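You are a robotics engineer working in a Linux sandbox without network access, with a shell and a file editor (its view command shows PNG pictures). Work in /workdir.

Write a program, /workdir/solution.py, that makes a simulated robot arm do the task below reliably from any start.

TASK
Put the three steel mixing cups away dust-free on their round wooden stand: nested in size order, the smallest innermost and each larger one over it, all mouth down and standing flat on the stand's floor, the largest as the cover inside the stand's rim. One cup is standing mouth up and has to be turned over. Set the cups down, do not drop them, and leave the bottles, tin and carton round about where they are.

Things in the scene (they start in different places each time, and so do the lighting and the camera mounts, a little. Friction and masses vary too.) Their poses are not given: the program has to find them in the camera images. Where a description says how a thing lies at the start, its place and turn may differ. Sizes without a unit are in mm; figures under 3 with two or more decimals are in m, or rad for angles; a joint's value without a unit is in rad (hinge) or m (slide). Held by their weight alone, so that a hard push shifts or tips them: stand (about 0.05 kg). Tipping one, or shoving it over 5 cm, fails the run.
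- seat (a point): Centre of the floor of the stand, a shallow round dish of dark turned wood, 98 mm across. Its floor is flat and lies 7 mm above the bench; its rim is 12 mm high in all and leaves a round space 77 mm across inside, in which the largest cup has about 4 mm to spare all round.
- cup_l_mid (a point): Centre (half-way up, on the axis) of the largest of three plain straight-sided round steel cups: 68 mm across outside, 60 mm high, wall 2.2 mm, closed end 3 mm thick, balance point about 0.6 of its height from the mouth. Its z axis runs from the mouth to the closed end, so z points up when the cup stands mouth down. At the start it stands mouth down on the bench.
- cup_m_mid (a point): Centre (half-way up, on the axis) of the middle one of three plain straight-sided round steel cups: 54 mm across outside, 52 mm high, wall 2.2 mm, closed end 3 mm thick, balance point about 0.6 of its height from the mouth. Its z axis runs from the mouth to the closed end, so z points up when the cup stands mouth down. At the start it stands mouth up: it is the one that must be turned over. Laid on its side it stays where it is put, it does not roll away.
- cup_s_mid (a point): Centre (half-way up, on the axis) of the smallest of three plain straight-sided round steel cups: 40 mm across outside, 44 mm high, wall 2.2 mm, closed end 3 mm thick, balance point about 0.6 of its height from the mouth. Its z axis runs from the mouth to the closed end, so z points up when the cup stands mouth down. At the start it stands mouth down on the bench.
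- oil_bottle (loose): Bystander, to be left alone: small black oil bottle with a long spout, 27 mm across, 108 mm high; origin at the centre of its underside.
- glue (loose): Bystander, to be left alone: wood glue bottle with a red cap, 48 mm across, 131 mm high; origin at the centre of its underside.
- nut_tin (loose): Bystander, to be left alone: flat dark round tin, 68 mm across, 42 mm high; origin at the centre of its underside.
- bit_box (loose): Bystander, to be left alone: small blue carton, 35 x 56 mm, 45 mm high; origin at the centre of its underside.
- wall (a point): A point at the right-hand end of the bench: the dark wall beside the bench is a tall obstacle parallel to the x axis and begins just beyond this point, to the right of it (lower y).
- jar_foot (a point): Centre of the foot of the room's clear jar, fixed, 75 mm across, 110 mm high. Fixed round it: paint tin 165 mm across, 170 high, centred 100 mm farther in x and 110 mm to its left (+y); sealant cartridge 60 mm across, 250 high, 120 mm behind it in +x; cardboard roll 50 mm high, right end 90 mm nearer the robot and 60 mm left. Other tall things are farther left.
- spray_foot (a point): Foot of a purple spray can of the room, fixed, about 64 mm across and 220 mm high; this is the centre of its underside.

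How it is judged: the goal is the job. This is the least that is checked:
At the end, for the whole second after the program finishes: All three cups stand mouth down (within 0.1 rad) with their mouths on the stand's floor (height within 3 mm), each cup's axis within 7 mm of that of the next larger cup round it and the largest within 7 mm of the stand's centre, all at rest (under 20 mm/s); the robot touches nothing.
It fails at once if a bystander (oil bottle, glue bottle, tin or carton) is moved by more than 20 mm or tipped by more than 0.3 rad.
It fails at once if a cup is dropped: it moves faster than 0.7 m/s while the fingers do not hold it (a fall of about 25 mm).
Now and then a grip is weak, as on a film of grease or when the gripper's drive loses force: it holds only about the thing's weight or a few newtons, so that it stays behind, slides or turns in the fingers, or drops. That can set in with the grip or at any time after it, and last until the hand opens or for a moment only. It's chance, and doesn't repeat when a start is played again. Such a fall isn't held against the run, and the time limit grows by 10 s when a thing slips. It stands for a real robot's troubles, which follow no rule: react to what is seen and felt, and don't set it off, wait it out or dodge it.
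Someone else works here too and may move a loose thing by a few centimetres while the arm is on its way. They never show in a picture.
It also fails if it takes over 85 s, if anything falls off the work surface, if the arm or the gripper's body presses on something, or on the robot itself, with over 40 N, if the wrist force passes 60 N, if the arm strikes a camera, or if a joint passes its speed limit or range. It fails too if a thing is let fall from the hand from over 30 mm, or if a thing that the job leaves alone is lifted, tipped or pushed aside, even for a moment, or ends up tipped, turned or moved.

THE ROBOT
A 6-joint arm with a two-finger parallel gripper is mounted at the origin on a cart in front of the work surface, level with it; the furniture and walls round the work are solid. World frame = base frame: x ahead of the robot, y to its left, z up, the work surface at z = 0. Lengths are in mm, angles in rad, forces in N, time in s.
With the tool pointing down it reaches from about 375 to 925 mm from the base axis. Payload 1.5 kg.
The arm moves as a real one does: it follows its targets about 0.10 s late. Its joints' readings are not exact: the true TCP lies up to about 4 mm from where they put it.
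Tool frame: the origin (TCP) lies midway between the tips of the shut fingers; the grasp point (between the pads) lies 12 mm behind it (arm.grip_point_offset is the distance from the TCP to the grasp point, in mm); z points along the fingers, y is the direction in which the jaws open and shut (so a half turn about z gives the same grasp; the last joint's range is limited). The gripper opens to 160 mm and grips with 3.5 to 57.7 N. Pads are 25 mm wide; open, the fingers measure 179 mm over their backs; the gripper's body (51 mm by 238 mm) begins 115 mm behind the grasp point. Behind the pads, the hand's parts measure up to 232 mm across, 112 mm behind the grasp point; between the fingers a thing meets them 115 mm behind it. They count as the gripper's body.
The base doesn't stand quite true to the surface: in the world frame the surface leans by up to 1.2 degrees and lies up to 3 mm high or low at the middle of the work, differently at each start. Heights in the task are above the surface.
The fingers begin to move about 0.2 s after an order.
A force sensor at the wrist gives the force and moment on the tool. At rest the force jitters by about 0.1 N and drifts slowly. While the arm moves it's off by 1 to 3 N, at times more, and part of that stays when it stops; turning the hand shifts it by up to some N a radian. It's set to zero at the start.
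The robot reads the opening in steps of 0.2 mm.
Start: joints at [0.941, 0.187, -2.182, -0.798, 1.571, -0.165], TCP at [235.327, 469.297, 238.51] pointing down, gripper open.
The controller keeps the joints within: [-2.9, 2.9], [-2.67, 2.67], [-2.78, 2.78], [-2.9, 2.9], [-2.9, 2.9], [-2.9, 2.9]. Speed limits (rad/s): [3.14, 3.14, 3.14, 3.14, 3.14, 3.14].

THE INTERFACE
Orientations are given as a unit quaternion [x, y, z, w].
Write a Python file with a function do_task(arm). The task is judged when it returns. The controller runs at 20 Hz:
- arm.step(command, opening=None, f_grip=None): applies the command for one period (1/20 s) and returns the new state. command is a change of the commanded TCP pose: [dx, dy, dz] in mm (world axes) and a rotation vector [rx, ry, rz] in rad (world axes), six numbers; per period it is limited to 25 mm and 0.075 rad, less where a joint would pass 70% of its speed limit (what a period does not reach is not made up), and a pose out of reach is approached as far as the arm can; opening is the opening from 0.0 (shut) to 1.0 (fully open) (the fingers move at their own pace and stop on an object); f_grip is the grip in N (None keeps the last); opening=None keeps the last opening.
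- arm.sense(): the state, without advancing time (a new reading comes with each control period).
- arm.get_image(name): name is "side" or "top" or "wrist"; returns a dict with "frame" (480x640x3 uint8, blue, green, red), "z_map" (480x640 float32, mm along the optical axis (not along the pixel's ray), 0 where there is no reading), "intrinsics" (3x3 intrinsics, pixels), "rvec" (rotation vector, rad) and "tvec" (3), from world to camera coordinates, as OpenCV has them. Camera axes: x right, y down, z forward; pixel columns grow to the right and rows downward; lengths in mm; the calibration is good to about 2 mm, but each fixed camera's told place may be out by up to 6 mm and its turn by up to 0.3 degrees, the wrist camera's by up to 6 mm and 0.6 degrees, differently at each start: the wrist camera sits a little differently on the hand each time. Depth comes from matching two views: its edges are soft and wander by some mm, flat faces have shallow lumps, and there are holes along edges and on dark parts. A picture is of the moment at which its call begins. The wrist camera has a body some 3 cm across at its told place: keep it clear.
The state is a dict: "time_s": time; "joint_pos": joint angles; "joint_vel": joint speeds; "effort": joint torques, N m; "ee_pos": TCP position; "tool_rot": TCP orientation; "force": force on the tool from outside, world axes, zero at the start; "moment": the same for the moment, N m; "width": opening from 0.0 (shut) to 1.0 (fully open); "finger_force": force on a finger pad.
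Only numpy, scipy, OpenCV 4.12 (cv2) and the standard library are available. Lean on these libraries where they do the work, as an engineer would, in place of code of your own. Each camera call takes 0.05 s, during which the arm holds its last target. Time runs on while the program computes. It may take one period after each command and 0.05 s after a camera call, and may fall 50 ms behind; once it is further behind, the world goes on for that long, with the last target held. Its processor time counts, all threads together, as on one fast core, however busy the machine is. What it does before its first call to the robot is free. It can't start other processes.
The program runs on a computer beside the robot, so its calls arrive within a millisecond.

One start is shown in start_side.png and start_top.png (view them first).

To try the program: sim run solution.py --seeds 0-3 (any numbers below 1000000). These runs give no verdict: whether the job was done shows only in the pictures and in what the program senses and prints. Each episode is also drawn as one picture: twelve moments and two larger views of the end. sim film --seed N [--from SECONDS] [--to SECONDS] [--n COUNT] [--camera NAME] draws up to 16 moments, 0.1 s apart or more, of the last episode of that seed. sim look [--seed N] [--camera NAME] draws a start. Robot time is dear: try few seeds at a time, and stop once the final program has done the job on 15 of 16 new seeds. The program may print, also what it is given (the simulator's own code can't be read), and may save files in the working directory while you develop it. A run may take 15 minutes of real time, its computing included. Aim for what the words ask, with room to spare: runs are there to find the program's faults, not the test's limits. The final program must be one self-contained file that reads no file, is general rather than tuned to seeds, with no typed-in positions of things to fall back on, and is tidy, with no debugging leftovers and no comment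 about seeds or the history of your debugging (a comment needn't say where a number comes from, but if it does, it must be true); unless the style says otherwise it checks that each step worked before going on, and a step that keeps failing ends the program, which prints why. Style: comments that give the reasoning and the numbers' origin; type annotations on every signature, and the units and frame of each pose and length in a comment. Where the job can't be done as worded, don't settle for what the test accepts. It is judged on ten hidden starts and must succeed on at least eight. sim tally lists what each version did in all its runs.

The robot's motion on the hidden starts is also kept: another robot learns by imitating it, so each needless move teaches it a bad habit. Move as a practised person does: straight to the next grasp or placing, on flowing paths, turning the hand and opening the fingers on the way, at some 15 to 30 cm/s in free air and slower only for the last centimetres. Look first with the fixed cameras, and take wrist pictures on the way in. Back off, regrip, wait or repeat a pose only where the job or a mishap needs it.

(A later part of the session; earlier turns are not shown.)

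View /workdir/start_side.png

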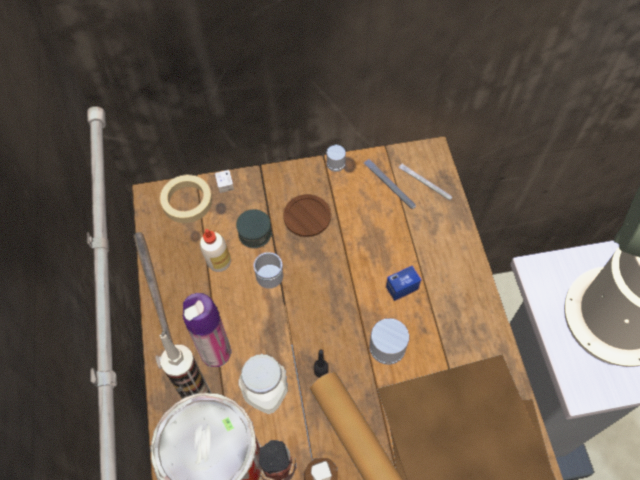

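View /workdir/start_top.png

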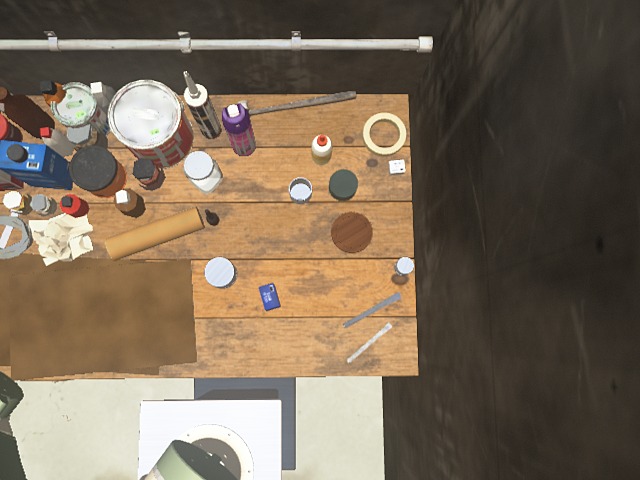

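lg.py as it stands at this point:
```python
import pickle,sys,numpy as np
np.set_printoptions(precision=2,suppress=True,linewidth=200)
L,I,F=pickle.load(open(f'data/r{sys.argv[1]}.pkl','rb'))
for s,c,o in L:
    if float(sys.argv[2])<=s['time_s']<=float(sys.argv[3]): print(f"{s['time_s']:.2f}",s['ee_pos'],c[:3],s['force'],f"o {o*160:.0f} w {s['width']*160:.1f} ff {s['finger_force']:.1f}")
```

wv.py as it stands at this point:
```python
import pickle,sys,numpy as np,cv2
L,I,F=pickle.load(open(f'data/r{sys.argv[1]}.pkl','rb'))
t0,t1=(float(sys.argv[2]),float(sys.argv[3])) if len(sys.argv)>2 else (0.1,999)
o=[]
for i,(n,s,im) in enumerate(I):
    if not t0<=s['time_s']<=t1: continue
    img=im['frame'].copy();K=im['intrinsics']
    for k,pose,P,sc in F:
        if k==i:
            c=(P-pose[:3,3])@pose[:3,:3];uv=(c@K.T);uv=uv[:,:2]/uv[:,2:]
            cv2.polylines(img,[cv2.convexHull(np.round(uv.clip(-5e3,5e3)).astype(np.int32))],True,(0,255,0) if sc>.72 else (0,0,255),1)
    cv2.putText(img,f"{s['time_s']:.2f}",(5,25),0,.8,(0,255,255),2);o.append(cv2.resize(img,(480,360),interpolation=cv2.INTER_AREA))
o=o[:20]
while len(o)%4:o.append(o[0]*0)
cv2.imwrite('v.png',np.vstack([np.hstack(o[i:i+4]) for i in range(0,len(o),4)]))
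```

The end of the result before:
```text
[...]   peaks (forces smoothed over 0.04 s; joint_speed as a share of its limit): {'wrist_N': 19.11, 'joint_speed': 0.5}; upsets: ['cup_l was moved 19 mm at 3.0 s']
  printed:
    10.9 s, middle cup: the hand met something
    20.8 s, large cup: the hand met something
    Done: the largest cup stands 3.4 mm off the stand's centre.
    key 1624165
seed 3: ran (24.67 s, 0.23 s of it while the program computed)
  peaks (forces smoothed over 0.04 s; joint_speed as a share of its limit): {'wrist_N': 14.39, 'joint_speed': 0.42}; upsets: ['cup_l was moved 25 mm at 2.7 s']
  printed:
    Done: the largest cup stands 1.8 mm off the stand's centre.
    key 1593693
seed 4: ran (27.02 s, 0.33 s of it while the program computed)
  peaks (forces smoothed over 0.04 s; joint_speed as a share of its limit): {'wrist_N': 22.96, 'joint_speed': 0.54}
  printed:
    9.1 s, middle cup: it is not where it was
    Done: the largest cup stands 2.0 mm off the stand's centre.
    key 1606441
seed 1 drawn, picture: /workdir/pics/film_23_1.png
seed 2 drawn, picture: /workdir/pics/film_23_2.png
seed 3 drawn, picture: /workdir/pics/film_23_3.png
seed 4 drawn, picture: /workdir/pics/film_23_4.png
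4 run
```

```bash
cd /workdir; awk '$1>17 && $1<27' data/r1579865.txt; python3 lg.py 1579865 21.3 23; echo; awk '($1>8.5 && $1<13.5)||($1>18.5 && $1<24)' data/r1624165.txt;  python3 lg.py 1624165 10.4 11.1;python3 lg.py 1624165 20.3 21; awk '$1>7 && $1<12' data/r1606441.txt; python3 wv.py 1606441 8 12; cp v.png v2.png;  python3 wv.py 1624165 8 24
```

View /workdir/v2.png

View /workdir/v.png

```text
17.13 pick gap 53.3 ff 22.0 load [-3.96  0.   -7.88] -45.1 trk [0.08 0.56 0.11] [338ms]
17.13 plan_route 41 3 11 to [474.43  13.14  34.38   1.31   0.79] [12ms]
17.58 refine middle cup [ 423.99 -253.05   40.52] [ 0.48  0.88 -0.06] 0.19 [24ms]
17.58 refine middle cup [ 425.51 -251.68   43.52] [-0.48 -0.88 -0.04] 1.00 [16ms]
17.58 look lvl 0.8 tcp [ 424.97 -253.42   35.97] load [-3.88 -0.38 -6.73] [-0.7   0.    0.71] 135.3 [156ms]
17.58 refine stand [471.43   4.83   6.14] [ 0.  0. -1.] 0.00 [32ms]
17.58 refine stand [471.43   4.83   6.14] [ 0.  0. -1.] 0.00 [34ms]
17.79 note *** middle cup the grip is weak, set back [0ms]
18.64 look lvl 1.2 tcp [ 426.27 -245.88   44.38]  [25ms]
18.64 refine stand [471.43   4.83   6.14] [ 0.  0. -1.] 0.00 [20ms]
18.64 refine stand [471.43   4.83   6.14] [ 0.  0. -1.] 0.00 [24ms]
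18.64 refine middle cup [ 440.53 -258.24   54.87] [0.4  0.88 0.24] 0.07 [12ms]
18.64 refine middle cup [ 432.82 -210.32   52.91] [-0.85 -0.43 -0.32] 0.06 [8ms]
18.64 refine middle cup [ 433.06 -237.3    26.95] [-0.49 -0.87 -0.  ] 1.00 [11ms]
18.64 best_grasp [ 434.67 -234.43   18.47    1.06    0.79] None 1.83 5.6 [56ms]
19.67 look lvl 2.4 tcp [ 429.75 -239.69   29.02]  [23ms]
19.67 refine middle cup [ 433.33 -238.27   26.95] [-0.49 -0.87  0.01] 1.00 [8ms]
19.67 steer True [ 0.25 -0.97 -0.    0.    0.  ] [20ms]
20.57 pick gap 53.3 ff 22.0 load [ 4.07  0.   -8.48] 45.1 trk [-0.86  0.26 -0.4 ] [191ms]
20.57 plan_route 43 2 11 to [474.56  -3.53  34.05   1.83  -0.79] [20ms]
20.97 refine middle cup [ 432.29 -236.55   43.04] [-0.47 -0.88  0.04] 1.00 [20ms]
20.97 look lvl 1.0 tcp [ 434.68 -232.72   34.89] load [ 2.3  -0.3  -9.02] [-0.7   0.01 -0.71] 44.5 [40ms]
20.97 refine stand [471.69   5.72   5.07] [ 0. -0. -1.] 0.84 [8ms]
22.17 refine middle cup [468.11 -36.17 125.82] [ 0.03 -0.27  0.96] 1.00 [20ms]
22.17 look lvl 0.1 tcp [469.3  -42.46 118.97] load [ 2.33 -0.34 -9.08] [-0.7   0.   -0.71] 44.4 [38ms]
22.17 refine stand [470.88   5.7    5.67] [ 0.  0. -1.] 0.87 [12ms]
22.17 steer True [-0.44  1.8  -2.24  0.    0.01] [28ms]
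22.27 note *** middle cup the hand met something [0ms]
22.47 refine middle cup [467.78 -29.34 122.78] [ 0.05 -0.23  0.97] 1.00 [16ms]
22.47 look lvl -0.1 tcp [469.06 -36.26 117.06] load [ 2.88 -0.2  -8.6 ] [-0.72  0.01 -0.7 ] 45.8 [32ms]
22.47 plan_route 19 0 11 to [474.03  -1.92  32.73   1.83  -0.8 ] [12ms]
22.87 refine middle cup [468.55 -24.63 128.04] [ 0.04 -0.17  0.98] 1.00 [16ms]
22.87 look lvl -0.2 tcp [470.1  -32.04 122.3 ] load [ 2.95 -0.27 -9.03] [-0.71  0.02 -0.71] 45.0 [37ms]
22.87 refine stand [470.78   5.35   5.55] [-0.  0. -1.] 0.87 [8ms]
22.87 steer True [ 0.04 -0.61 -0.48  0.    0.01] [24ms]
24.17 touch_down True cup [472.28   6.04  32.46] want [471.61   5.57  32.55] push [-1.58  1.46  4.18] [16ms]
24.52 look lvl -0.9 tcp [474.57  -2.52  27.97]  [17ms]
24.52 refine stand [470.78   3.82   6.26] [-0.  0. -1.] 0.37 [8ms]
24.52 refine stand [470.78   3.82   6.26] [-0.  0. -1.] 0.38 [8ms]
24.52 refine middle cup [472.02   6.1   33.22] [-0.    0.01  1.  ] 0.99 [8ms]
24.52 place off [1.7, 1.4, 173.8] [494ms]
24.52 best_grasp [ 524.38 -159.98   24.      1.57    0.  ] None 1.31 1.9 [56ms]
24.52 plan_route 38 8 10 to [ 524.38 -159.98   24.      1.57    0.  ] [32ms]
25.97 look lvl 1.7 tcp [ 513.55 -133.25  119.5 ]  [30ms]
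25.97 refine large cup [ 529.44 -158.24   30.46] [-0.01  0.01  1.  ] 1.00 [12ms]
25.97 steer True [5.06 1.74 0.46 0.   0.  ] [24ms]
21.32 [ 443.61 -194.01   69.14] [1.57 8.65 4.31] [-1.03 -1.83 -2.85] o 0 w 53.3 ff 22.0
21.37 [ 445.61 -184.6    74.02] [1.57 8.66 4.17] [ 0.47 -1.54 -1.21] o 0 w 53.3 ff 22.0
21.42 [ 447.2  -175.75   78.41] [1.57 8.66 4.06] [ 0.21 -0.22 -0.66] o 0 w 53.3 ff 22.0
21.47 [ 448.87 -166.75   82.63] [1.57 8.66 3.95] [ 0.69 -1.36 -1.14] o 0 w 53.3 ff 22.0
21.52 [ 450.54 -157.82   86.72] [1.56 8.66 3.8 ] [-0.78  0.24 -2.55] o 0 w 53.3 ff 22.0
21.57 [ 452.14 -149.05   90.66] [1.56 8.66 3.62] [-1.04 -1.91 -1.13] o 0 w 53.3 ff 22.0
21.62 [ 453.8  -140.22   94.46] [1.56 8.66 3.44] [-0.74 -1.51 -1.73] o 0 w 53.3 ff 22.0
21.67 [ 455.43 -131.43   98.08] [1.55 8.66 3.26] [ 1.07  0.11 -0.46] o 0 w 53.3 ff 22.0
21.72 [ 457.04 -122.63  101.49] [1.55 8.66 3.06] [ 0.54 -1.27  2.02] o 0 w 53.3 ff 22.0
21.77 [ 458.65 -113.82  104.69] [1.54 8.66 2.84] [ 0.38 -0.85 -0.94] o 0 w 53.3 ff 22.0
21.82 [ 460.27 -105.06  107.94] [1.54 8.67 2.6 ] [0.16 0.08 0.1 ] o 0 w 53.3 ff 22.0
21.87 [462.2  -96.29 111.1 ] [1.53 8.67 2.33] [ 0.01 -1.59  0.48] o 0 w 53.3 ff 22.0
21.92 [463.85 -87.53 113.7 ] [1.53 8.67 2.02] [-1.31 -0.37 -0.37] o 0 w 53.3 ff 22.0
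21.97 [465.42 -78.68 115.89] [1.52 8.67 1.65] [-0.33 -0.42 -1.57] o 0 w 53.3 ff 22.0
22.02 [467.01 -69.86 117.75] [1.51 8.68 1.18] [-0.42  0.4  -1.64] o 0 w 53.3 ff 22.0
22.07 [468.62 -61.05 119.23] [1.5  8.68 0.56] [ 2.88 -0.35 -1.3 ] o 0 w 53.3 ff 22.0
22.12 [470.27 -52.23 120.23] [ 1.47  8.61 -0.31] [ 1.68  1.8  -1.97] o 0 w 53.3 ff 22.0
22.17 [471.94 -43.39 120.56] [ 1.39  8.33 -1.45] [ 1.21  1.93 -0.87] o 0 w 53.3 ff 22.0
22.27 [472.1  -24.44 114.25] [ 1.24  7.7  -2.84] [ 1.55  9.24 -7.02] o 0 w 53.3 ff 22.0
22.32 [472.91 -24.7  115.6 ] [ -2.63 -16.03   4.29] [ 0.29 -5.95  3.81] o 0 w 53.3 ff 22.0
22.37 [470.93 -17.36 108.36] [0. 0. 0.] [ -0.76  18.17 -10.07] o 0 w 53.3 ff 22.0
22.42 [466.95 -29.52 110.31] [ 0.  0. -0.] [-3.66 -6.68 -6.96] o 0 w 53.3 ff 22.0
22.47 [471.66 -37.18 118.46] [0. 0. 0.] [ 3.62 -6.64  3.5 ] o 0 w 53.3 ff 22.0
22.57 [472.82 -37.94 121.16] [0.01 0.03 0.1 ] [ 0.94 -0.78 -1.03] o 0 w 53.3 ff 22.0
22.62 [471.75 -37.7  119.84] [0.04 0.21 0.45] [ 0.15  0.33 -1.77] o 0 w 53.3 ff 22.0
22.67 [471.47 -37.46 119.34] [0.13 0.76 0.94] [ 0.11  0.84 -1.7 ] o 0 w 53.3 ff 22.0
22.72 [471.43 -38.38 119.9 ] [0.29 1.79 1.25] [ 0.37 -1.63 -1.44] o 0 w 53.3 ff 22.0
22.77 [471.51 -37.82 120.92] [0.49 3.18 0.99] [-0.07 -0.62 -0.69] o 0 w 53.3 ff 22.0
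22.82 [471.91 -36.22 122.33] [ 0.68  4.6  -0.05] [ 0.61 -1.14 -0.76] o 0 w 53.3 ff 22.0
22.87 [472.8  -32.99 123.62] [ 0.79  5.6  -1.78] [ 0.9  -1.53 -0.35] o 0 w 53.3 ff 22.0
22.97 [472.7  -21.09 118.89] [ 0.78  5.82 -3.78] [ 0.65  6.23 -4.58] o 0 w 53.3 ff 22.0

9.37 pick gap 53.8 ff 22.0 load [ -1.05  -0.   -13.11] -135.0 trk [ 0.25 -0.31  0.37] [365ms]
9.37 plan_route 31 2 3 to [ 378.67 -274.53   22.47    0.52    0.79] [14ms]
9.77 refine middle cup [ 503.64 -385.89   37.98] [ 0.02  0.02 -1.  ] 1.00 [24ms]
9.77 look lvl 0.8 tcp [ 498.62 -391.6    29.1 ] load [ -0.39  -0.54 -11.67] [0.7  0.   0.72] -135.7 [42ms]
10.77 refine middle cup [ 403.76 -310.18   66.71] [ 0.77  0.52 -0.38] 1.00 [16ms]
10.77 look lvl 1.0 tcp [ 408.32 -307.76   55.87] load [ -0.48  -0.42 -11.99] [ 0.7  -0.01  0.71] -135.5 [35ms]
10.77 steer True [-0.76 -0.92  0.47  0.    0.01] [24ms]
10.87 note *** middle cup the hand met something [0ms]
11.07 refine middle cup [ 400.77 -305.83   65.21] [ 0.79  0.53 -0.3 ] 1.00 [26ms]
11.07 look lvl 1.4 tcp [ 405.89 -303.2    55.07] load [ -0.44  -0.47 -11.64] [ 0.71 -0.01  0.71] -134.9 [59ms]
11.07 plan_route 12 0 3 to [ 377.61 -275.68   23.05    0.52    0.78] [16ms]
11.52 refine middle cup [ 392.82 -296.78   70.98] [ 0.81  0.53 -0.24] 1.00 [16ms]
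11.52 look lvl 0.8 tcp [ 398.52 -293.57   61.22] load [ -0.51  -0.33 -11.73] [ 0.7  -0.02  0.71] -135.4 [35ms]
11.52 steer True [0.09 0.22 0.07 0.   0.01] [24ms]
12.37 touch_down True cup [ 370.13 -280.49   27.62] want [ 370.   -279.54   27.  ] push [-4.93  0.97  8.11] [18ms]
12.72 look lvl 1.0 tcp [ 378.04 -276.13   19.01]  [34ms]
12.72 refine middle cup [ 372.69 -284.57   27.66] [ 0.87  0.5  -0.01] 1.00 [16ms]
12.72 place off [2.1, 274.4, 151.7] [538ms]
12.72 best_grasp [ 369.85 -286.21   19.18    0.52   -0.79] None 0.52 5.3 [76ms]
19.47 look lvl 1.0 tcp [ 521.29 -209.88   99.87]  [22ms]
19.47 refine large cup [ 493.28 -225.68   29.67] [0.   0.01 1.  ] 0.99 [12ms]
19.47 steer False [ 11.05 -12.16  -0.33   0.     0.  ] [0ms]
19.47 best_grasp [ 493.28 -225.68   23.67   -0.79    0.  ] None -0.26 1.1 [56ms]
19.82 look lvl 1.1 tcp [ 488.92 -213.42   79.62]  [33ms]
19.82 refine large cup [ 493.77 -225.8    29.63] [0.02 0.01 1.  ] 1.00 [12ms]
19.82 steer True [ 0.49 -0.12 -0.04  0.    0.  ] [28ms]
20.72 pick gap 67.3 ff 22.0 load [ 0.83  0.   -5.19] -0.0 trk [-0.16  1.02  0.81] [407ms]
20.72 plan_route 40 3 13 to [ 634.06 -198.83   35.72   -0.26    0.  ] [12ms]
20.77 note *** large cup the hand met something [0ms]
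20.97 refine large cup [ 494.87 -225.61   29.86] [ 0. -0.  1.] 1.00 [20ms]
20.97 look lvl 1.0 tcp [ 493.65 -224.81   24.46] load [ 1.43 -0.31 -5.39] [ 0.01 -0.   -1.  ] -0.3 [36ms]
21.37 look lvl 1.0 tcp [ 493.84 -225.1    23.8 ]  [15ms]
21.37 refine large cup [ 494.85 -225.55   29.75] [0.01 0.   1.  ] 1.00 [8ms]
21.37 place off [2.1, 2.7, 141.2] [95ms]
21.37 best_grasp [ 494.85 -225.55   23.75   -0.79    0.  ] None -0.26 0.8 [44ms]
21.37 look lvl 1.0 tcp [ 493.84 -225.1    23.81]  [17ms]
21.37 refine large cup [ 494.91 -225.59   29.76] [ 0.01 -0.    1.  ] 1.00 [8ms]
21.37 steer True [ 0.06 -0.04  0.01  0.    0.  ] [20ms]
22.12 pick gap 67.3 ff 22.0 load [-0.12 -0.   -6.04] 0.0 trk [-0.21 -0.38 -0.04] [131ms]
22.12 plan_route 40 3 13 to [ 634.97 -199.07   34.87   -0.26   -0.  ] [16ms]
22.57 refine large cup [ 494.52 -224.46   49.01] [0.01 0.   1.  ] 1.00 [16ms]
22.57 look lvl 0.6 tcp [ 494.38 -225.     43.08] load [-0.3  -0.47 -5.93] [ 0.   -0.01 -1.  ] -0.1 [31ms]
22.57 refine stand [ 634.16 -197.53    5.9 ] [-0. -0. -1.] 0.90 [8ms]
23.47 refine large cup [ 594.54 -205.59  161.37] [-0.01  0.01  1.  ] 1.00 [20ms]
23.47 look lvl 0.2 tcp [ 594.68 -206.17  155.33] load [-0.35 -0.47 -6.04] [-0.01 -0.   -1.  ] 0.4 [47ms]
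23.47 refine stand [ 634.31 -198.12    5.83] [-0. -0. -1.] 0.96 [12ms]
23.47 steer True [ 0.84  0.23 -0.08  0.   -0.01] [20ms]
10.42 [ 443.43 -342.03   55.31] [-5.    5.03  0.38] [-1.15 -1.   -0.22] o 0 w 53.8 ff 22.0
10.47 [ 438.34 -337.25   55.78] [-5.    5.04  0.24] [-0.68 -0.07 -0.97] o 0 w 53.8 ff 22.0
10.52 [ 433.24 -332.49   56.07] [-5.    5.04  0.09] [ 0.99  0.46 -1.37] o 0 w 53.8 ff 22.0
10.57 [ 428.1  -327.73   56.34] [-5.    5.04 -0.07] [-0.12  0.08 -2.46] o 0 w 53.8 ff 22.0
10.62 [ 423.23 -323.21   56.77] [-5.    5.05 -0.26] [ 1.   -0.02 -1.58] o 0 w 53.8 ff 22.0
10.67 [ 418.25 -318.59   56.7 ] [-4.99  5.05 -0.49] [ 0.75 -0.3  -2.41] o 0 w 53.8 ff 22.0
10.72 [ 413.03 -313.77   56.11] [-4.99  5.06 -0.79] [ 0.37  1.13 -0.39] o 0 w 53.8 ff 22.0
10.77 [ 407.88 -308.91   55.25] [-4.96  5.04 -1.22] [ 0.61 -0.02 -1.25] o 0 w 53.8 ff 22.0
10.87 [ 393.82 -301.09   48.85] [-4.84  4.9  -1.8 ] [-8.25 -3.09 -6.3 ] o 0 w 53.8 ff 22.0
10.92 [ 395.81 -296.95   50.73] [ 9.81 -9.95  3.02] [4.62 3.74 6.04] o 0 w 53.8 ff 22.0
10.97 [ 387.52 -299.09   43.68] [0. 0. 0.] [-13.16  -0.71 -10.55] o 0 w 53.8 ff 22.0
11.02 [ 392.65 -302.03   45.36] [0. 0. 0.] [-3.74 -1.12 -6.07] o 0 w 53.8 ff 22.0
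11.07 [ 405.46 -304.35   54.94] [0. 0. 0.] [7.31 1.07 7.51] o 0 w 53.8 ff 22.0
20.32 [ 492.73 -222.83   37.39] [ 0.52 -0.48 -3.04] [ 0.27 -0.9  -0.47] o 94 w 94.1 ff 0.0
20.37 [ 493.74 -223.8    34.25] [ 0.34 -0.32 -2.03] [-0.43 -0.75 -1.12] o 0 w 94.1 ff 0.0
20.42 [ 494.57 -224.53   31.77] [ 0.18 -0.18 -1.11] [-0.22 -0.79 -0.34] o 0 w 94.1 ff 0.0
20.47 [ 494.82 -224.87   29.87] [ 0.07 -0.07 -0.45] [-0.26 -0.09 -0.22] o 0 w 94.1 ff 0.0
20.52 [ 494.79 -225.11   28.66] [ 0.02 -0.02 -0.1 ] [-0.53 -0.39 -0.87] o 0 w 94.1 ff 0.0
20.57 [ 494.52 -225.15   27.76] [0. 0. 0.] [-0.12 -0.54 -0.86] o 0 w 89.6 ff 0.0
20.62 [ 494.09 -225.02   27.01] [0. 0. 0.] [-0.3   0.22 -0.36] o 0 w 81.5 ff 0.0
20.67 [ 493.76 -224.91   26.45] [0. 0. 0.] [-0.11  0.13 -0.24] o 0 w 72.0 ff 0.0
20.72 [ 493.41 -225.32   26.25] [0. 0. 0.] [-2.22  1.01  3.81] o 0 w 67.3 ff 22.0
20.77 [ 493.43 -225.34   26.23] [-0.   -0.    0.11] [-4.34  2.47  7.89] o 0 w 67.3 ff 22.0
20.82 [ 493.44 -225.35   26.23] [ 0.    0.   -0.11] [-5.06  2.95  8.31] o 0 w 67.3 ff 22.0
20.87 [ 493.44 -225.35   26.23] [0. 0. 0.] [-5.06  2.79  8.84] o 0 w 67.3 ff 22.0
20.92 [ 493.44 -225.35   26.23] [0. 0. 0.] [-5.26  3.04  9.38] o 0 w 67.3 ff 22.0
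20.97 [ 493.44 -225.35   26.22] [0. 0. 0.] [-5.33  3.04  9.61] o 0 w 67.3 ff 22.0
7.35 touch_down True cup [449.21 -53.08  28.36] want [448.18 -53.1   29.03] push [-6.02  2.65 14.17] [23ms]
7.70 look lvl -3.7 tcp [449.19 -52.77  22.09]  [21ms]
7.70 refine stand [447.91 -53.21   6.24] [ 0.  0. -1.] 1.00 [11ms]
7.70 refine small cup [449.34 -52.75  29.29] [-0.01  0.02  1.  ] 1.00 [8ms]
7.70 place off [1.5, 208.5, 210.2] [324ms]
7.70 best_grasp [ 582.56 -206.     16.51    1.31    0.79] [ 495.   -178.03] 0.79 10.1 [190ms]
7.70 plan_route 38 6 12 to [ 582.56 -206.     16.51    1.31    0.79] [33ms]
9.12 look lvl -1.1 tcp [ 548.75 -168.41   90.69]  [17ms]
9.12 refine middle cup [ 580.37 -214.19   26.  ] [ 0.  0. -1.] 0.00 [8ms]
9.12 refine middle cup [ 580.37 -214.19   26.  ] [ 0.  0. -1.] 0.00 [8ms]
9.12 note *** middle cup it is not where it was [0ms]
9.68 look lvl -1.4 tcp [ 581.62 -205.06   76.64]  [18ms]
9.68 refine stand [447.95 -54.52   3.99] [ 0. -0. -1.] 0.90 [8ms]
9.68 refine middle cup [ 581.71 -212.28   26.48] [ 0.02 -0.01 -1.  ] 1.00 [12ms]
9.68 best_grasp [ 585.95 -204.93   16.51    1.05    0.79] [ 495.   -178.03] 0.79 9.1 [180ms]
10.07 look lvl -1.4 tcp [ 585.27 -206.49   71.68]  [21ms]
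10.07 refine middle cup [ 581.57 -212.35   26.65] [ 0.02 -0.01 -1.  ] 1.00 [12ms]
10.07 steer True [-0.14 -0.07  0.    0.    0.  ] [20ms]
10.97 pick gap 53.3 ff 21.9 load [  0.53  -0.   -12.83] 135.0 trk [ 0.98 -0.32  0.68] [295ms]
10.97 plan_route 31 3 3 to [ 488.32 -184.71   22.3     0.79   -0.79] [12ms]
11.43 refine middle cup [ 577.11 -214.4    42.92] [-0.02 -0.05 -1.  ] 1.00 [16ms]
11.43 look lvl -2.2 tcp [ 581.71 -207.07   32.92] load [  0.27  -0.24 -13.22] [-0.71  0.01  0.71] 135.1 [41ms]
```

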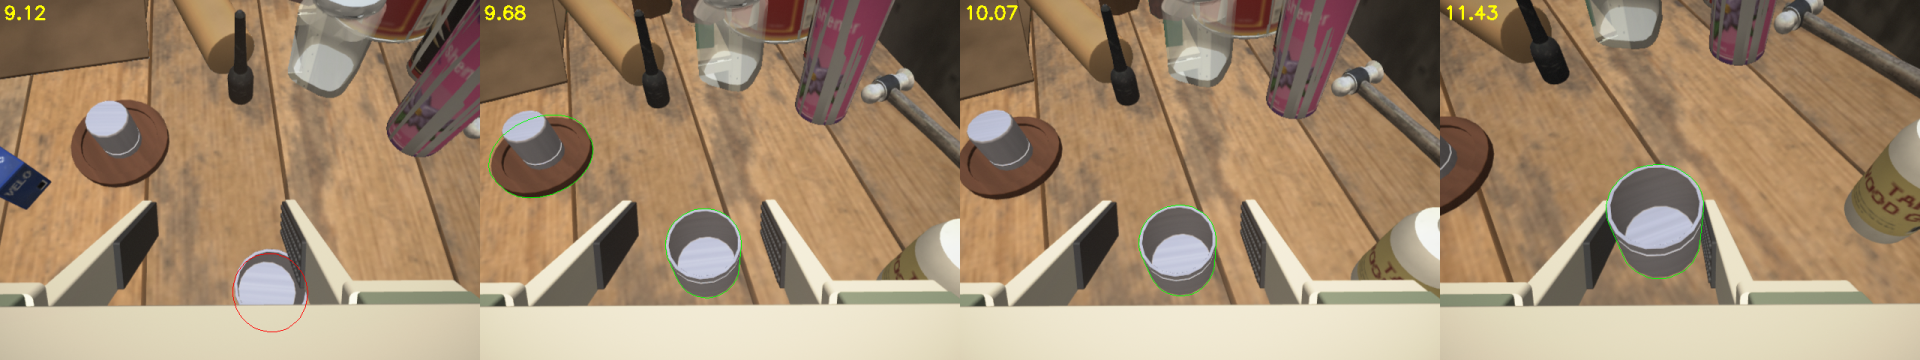

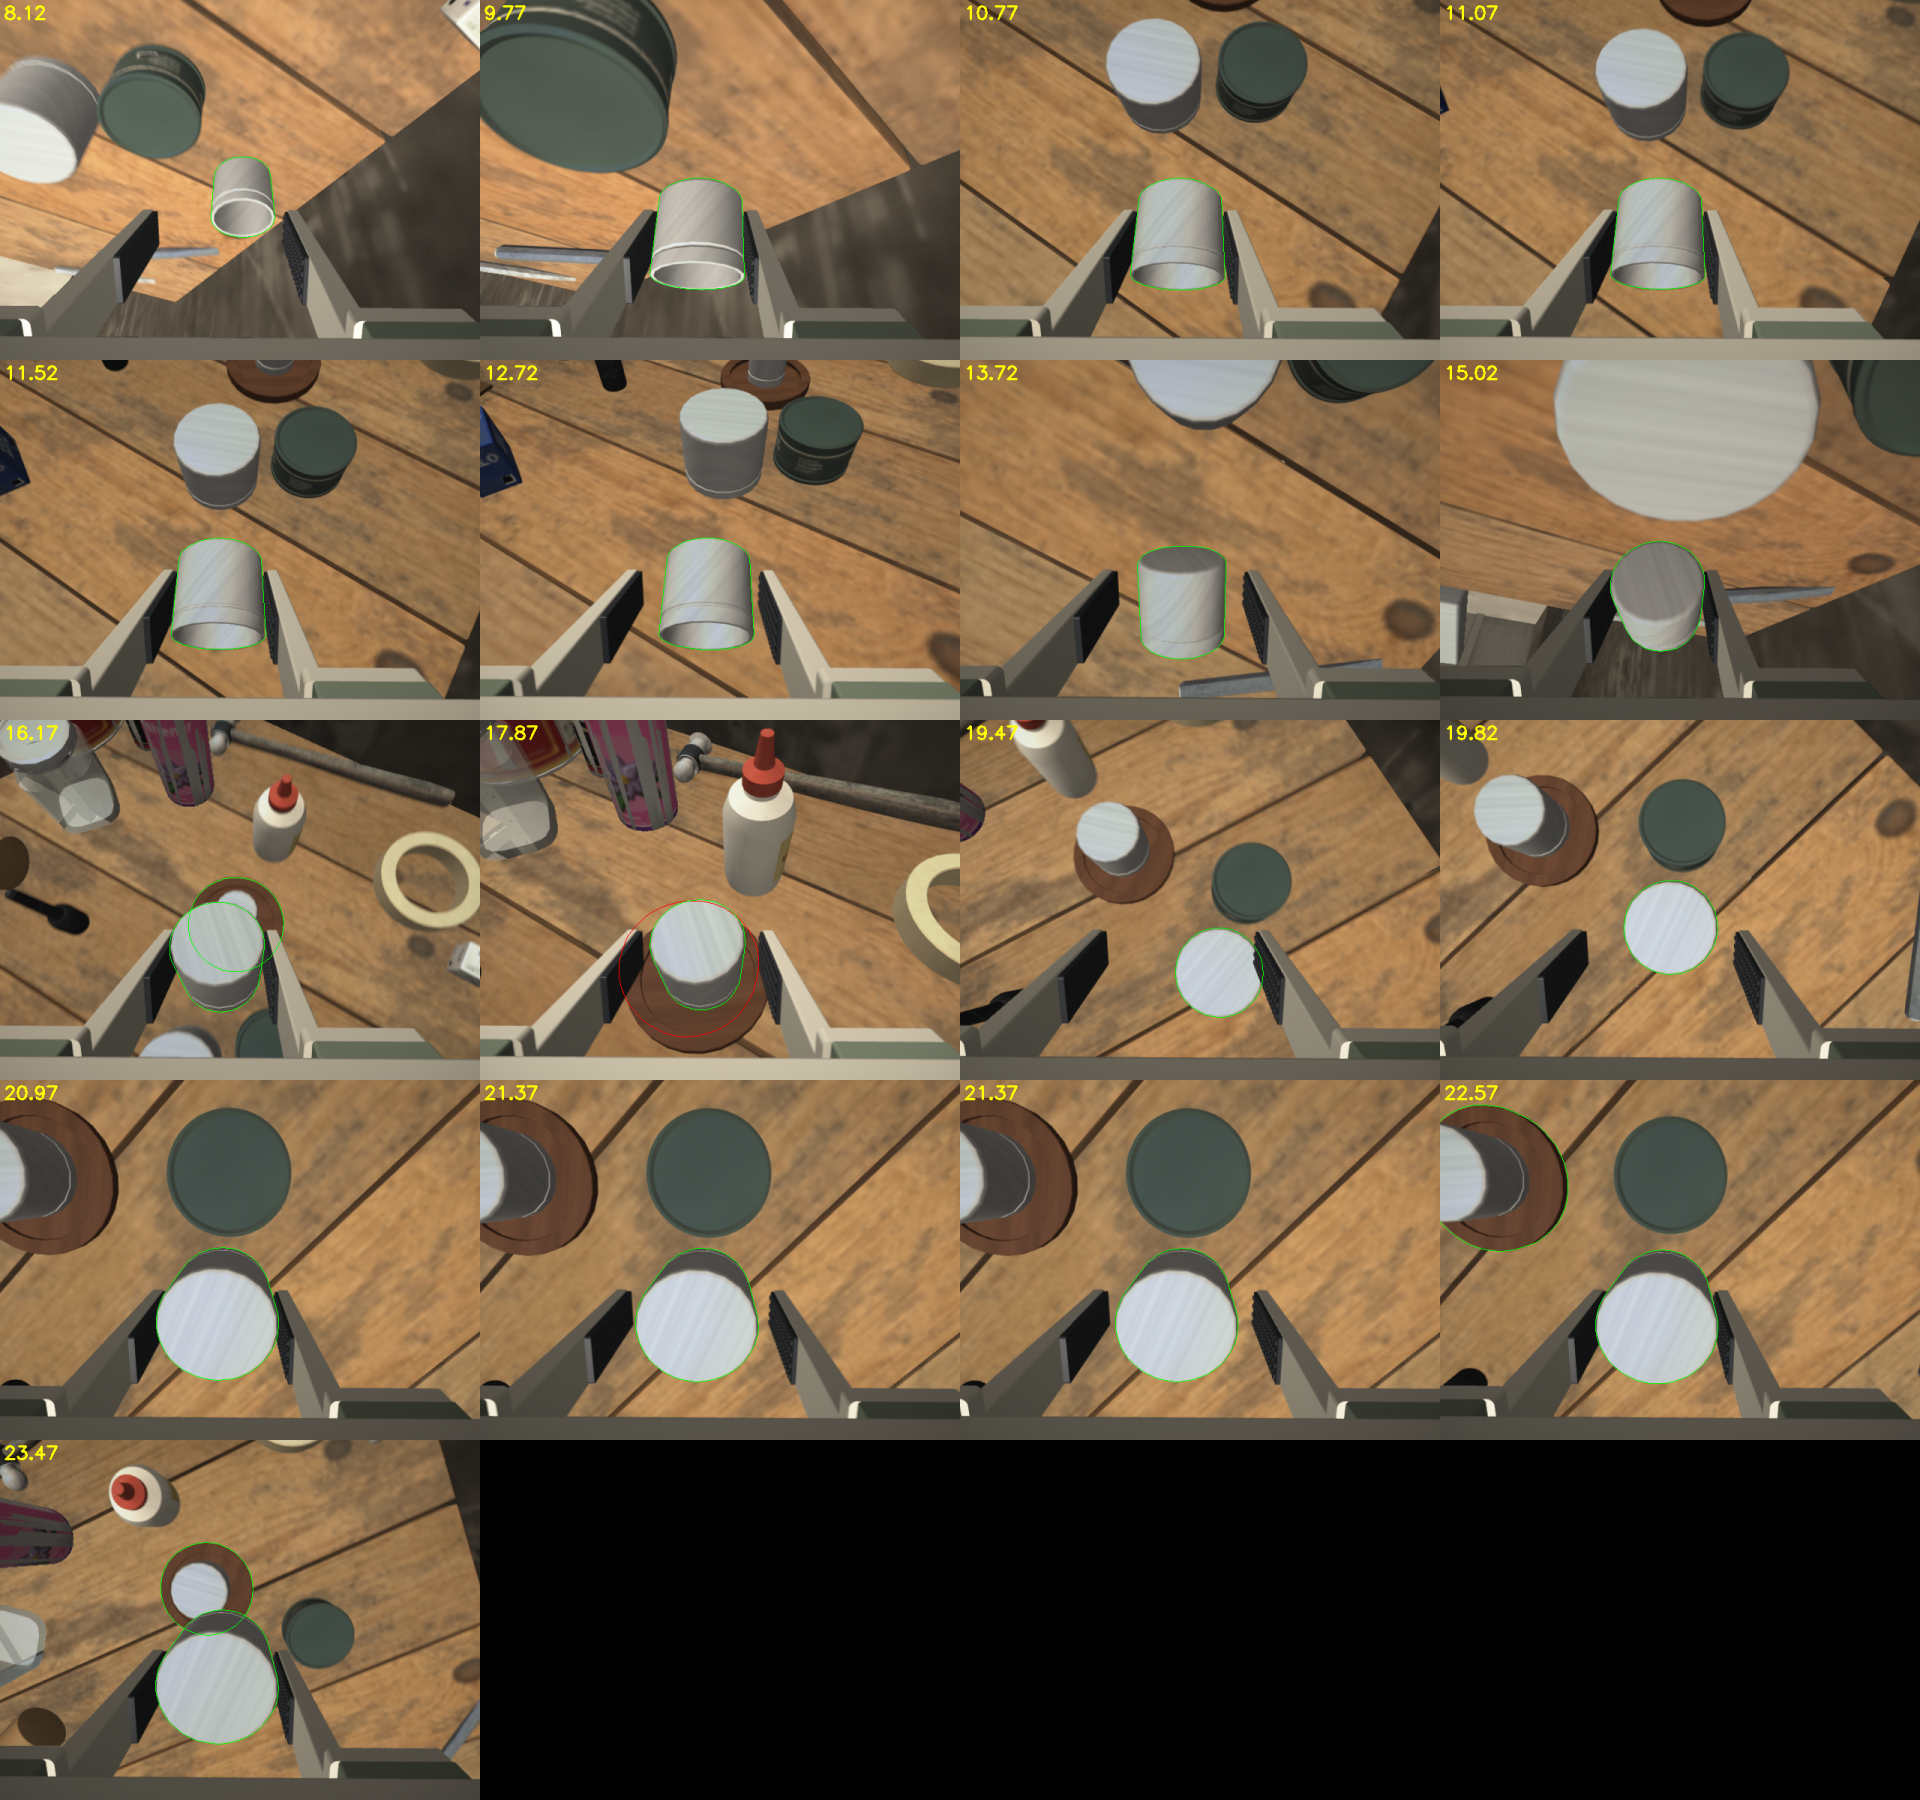

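```bash
cd /workdir; awk '$1>12 && $1<17.2' data/r1579865.txt; python3 wv.py 1579865 12 20
cat > stalltail.py <<'E'

def do_task(arm):
    np.set_printoptions(precision=1,suppress=True,linewidth=200)
    r=Robot(arm);A=np.array([450,-50,200,1.2,-.7]);B=np.array([520,-280,180,1.2,.7])
    r.path=straight(r.lead,A,280);r.wait(len(r.path)*.05+.6)
    tgt=r.target
    def send(p):
        nonlocal tgt
        w=np.linalg.inv(r.from_world)@hand_frame(p);s=arm.step(np.r_[w[:3,3]-tgt[:3,3],Rotation.from_matrix(w[:3,:3]@tgt[:3,:3].T).as_rotvec()]);tgt=w;return s
    for name,pat in(('none',[]),('plain',[0]),('half',[1.4,0,1.4]),('ease',[.7,.35,0,.35,.7]),('mild',[.6,0,.6])):
      for a,b in((A,B),(B,A)):
        n=30;raw=np.r_[np.zeros(9),np.linspace(0,1,n),np.ones(22)];sm=np.convolve(raw,Robot.WINDOW,'valid');ph=0;S=[]
        for pace in [1]*(19-len(pat)//2)+pat+[1]*26:
            if pace==0: arm.get_image('wrist');S.append(arm.sense());continue
            ph+=pace;S.append(send(a+(b-a)*np.interp(ph,np.arange(len(sm)),sm)))
        P=moved(r.from_world,np.array([s['ee_pos'] for s in S]));d=(b-a)[:3]/np.linalg.norm((b-a)[:3]);al=(P-a[:3])@d;off=np.linalg.norm(P-a[:3]-al[:,None]*d,axis=1)
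        print(name,'v',np.diff(al)[16:28],'off',off[17:29].max().round(1),'F',max(np.linalg.norm(s['force']) for s in S[17:29]).round(1))
E
cat solution.py stalltail.py > stall.py; sim run stall.py --seeds 0
```

View /workdir/v.png

```text
12.03 refine middle cup [ 669.87 -243.72   41.71] [-0.02 -0.01 -1.  ] 0.99 [20ms]
12.03 look lvl 4.3 tcp [ 678.69 -241.74   32.32] load [  0.02  -0.46 -13.03] [-0.71  0.01  0.7 ] 134.7 [47ms]
13.23 refine middle cup [ 474.57 -251.82   78.05] [-0.58 -0.75 -0.32] 0.99 [24ms]
13.23 look lvl 1.7 tcp [ 471.18 -256.71   66.46] load [  0.2   -0.39 -13.02] [-0.71  0.02  0.71] 135.0 [45ms]
13.23 steer True [ 0.44 -0.01 -0.49  0.   -0.  ] [28ms]
14.13 touch_down True cup [ 420.96 -253.89   27.05] want [ 420.   -253.89   27.  ] push [-0.41  2.45  4.  ] [25ms]
14.48 look lvl 1.0 tcp [ 416.39 -262.09   17.8 ]  [19ms]
14.48 refine middle cup [ 425.27 -256.44   27.83] [-0.49 -0.87  0.01] 1.00 [12ms]
14.48 place off [1.7, 265.3, 173.1] [316ms]
14.48 best_grasp [ 426.89 -253.58   19.35    1.05    0.79] None 1.83 6.1 [56ms]
15.48 look lvl 2.7 tcp [ 420.23 -258.2    16.36]  [21ms]
15.48 refine middle cup [ 422.61 -254.94   26.88] [ 0.49  0.87 -0.03] 1.00 [12ms]
15.48 best_grasp [ 421.01 -257.81   18.39    1.06   -0.79] None 1.31 5.1 [56ms]
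16.23 look lvl 2.5 tcp [ 422.33 -257.37   19.42]  [17ms]
16.23 refine middle cup [ 425.54 -255.8    26.83] [ 0.49  0.87 -0.03] 1.00 [8ms]
16.23 steer True [ 2.93 -0.86 -0.05 -0.    0.  ] [20ms]
17.13 pick gap 53.3 ff 22.0 load [-3.96  0.   -7.88] -45.1 trk [0.08 0.56 0.11] [338ms]
17.13 plan_route 41 3 11 to [474.43  13.14  34.38   1.31   0.79] [12ms]
seed 0: ran (27.35 s)
  peaks (forces smoothed over 0.04 s; joint_speed as a share of its limit): {'wrist_N': 6.79, 'joint_speed': 0.4}
  printed:
    none v [8.1 8.2 8.7 8.6 8.3 8.3 8.3 8.3 8.3 8.3 8.3 8.3] off 1.4 F 2.4
    none v [8.4 8.4 8.4 8.4 8.4 8.4 8.4 8.3 8.3 8.5 8.6 8.8] off 2.5 F 2.9
    plain v [8.  8.2 9.1 9.  0.2 6.2 8.7 8.1 9.1 8.4 8.3 8.4] off 3.3 F 7.5
    plain v [8.4 8.4 8.8 8.8 0.1 6.4 8.9 8.2 9.1 8.2 8.6 8.7] off 3.4 F 7.1
    half v [ 8.   8.1  8.9 12.2  0.8  9.2  9.8  7.6  9.2  8.1  8.2  8.4] off 3.5 F 9.2
    half v [ 8.4  8.2  8.6 12.   0.7  9.6  9.8  7.6  9.2  8.   8.7  8.9] off 3.7 F 10.5
    ease v [ 8.2  8.5  6.7  3.3 -0.9  1.   4.9  8.1  9.1  8.9  8.7  8.5] off 2.9 F 3.8
    ease v [ 8.5  8.8  6.5  2.9 -1.3  0.7  5.2  8.5  9.3  9.   8.6  8.4] off 2.9 F 5.0
    mild v [ 8.   8.3  9.2  5.9 -0.5  3.1  7.7  8.6  9.1  8.7  8.4  8.4] off 3.2 F 4.7
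    mild v [ 8.4  8.5  8.9  5.6 -0.6  3.1  8.   8.8  9.2  8.6  8.4  8.6] off 3.2 F 4.4
seed 0 drawn, picture: /workdir/pics/film_24_0.png
1 run
```

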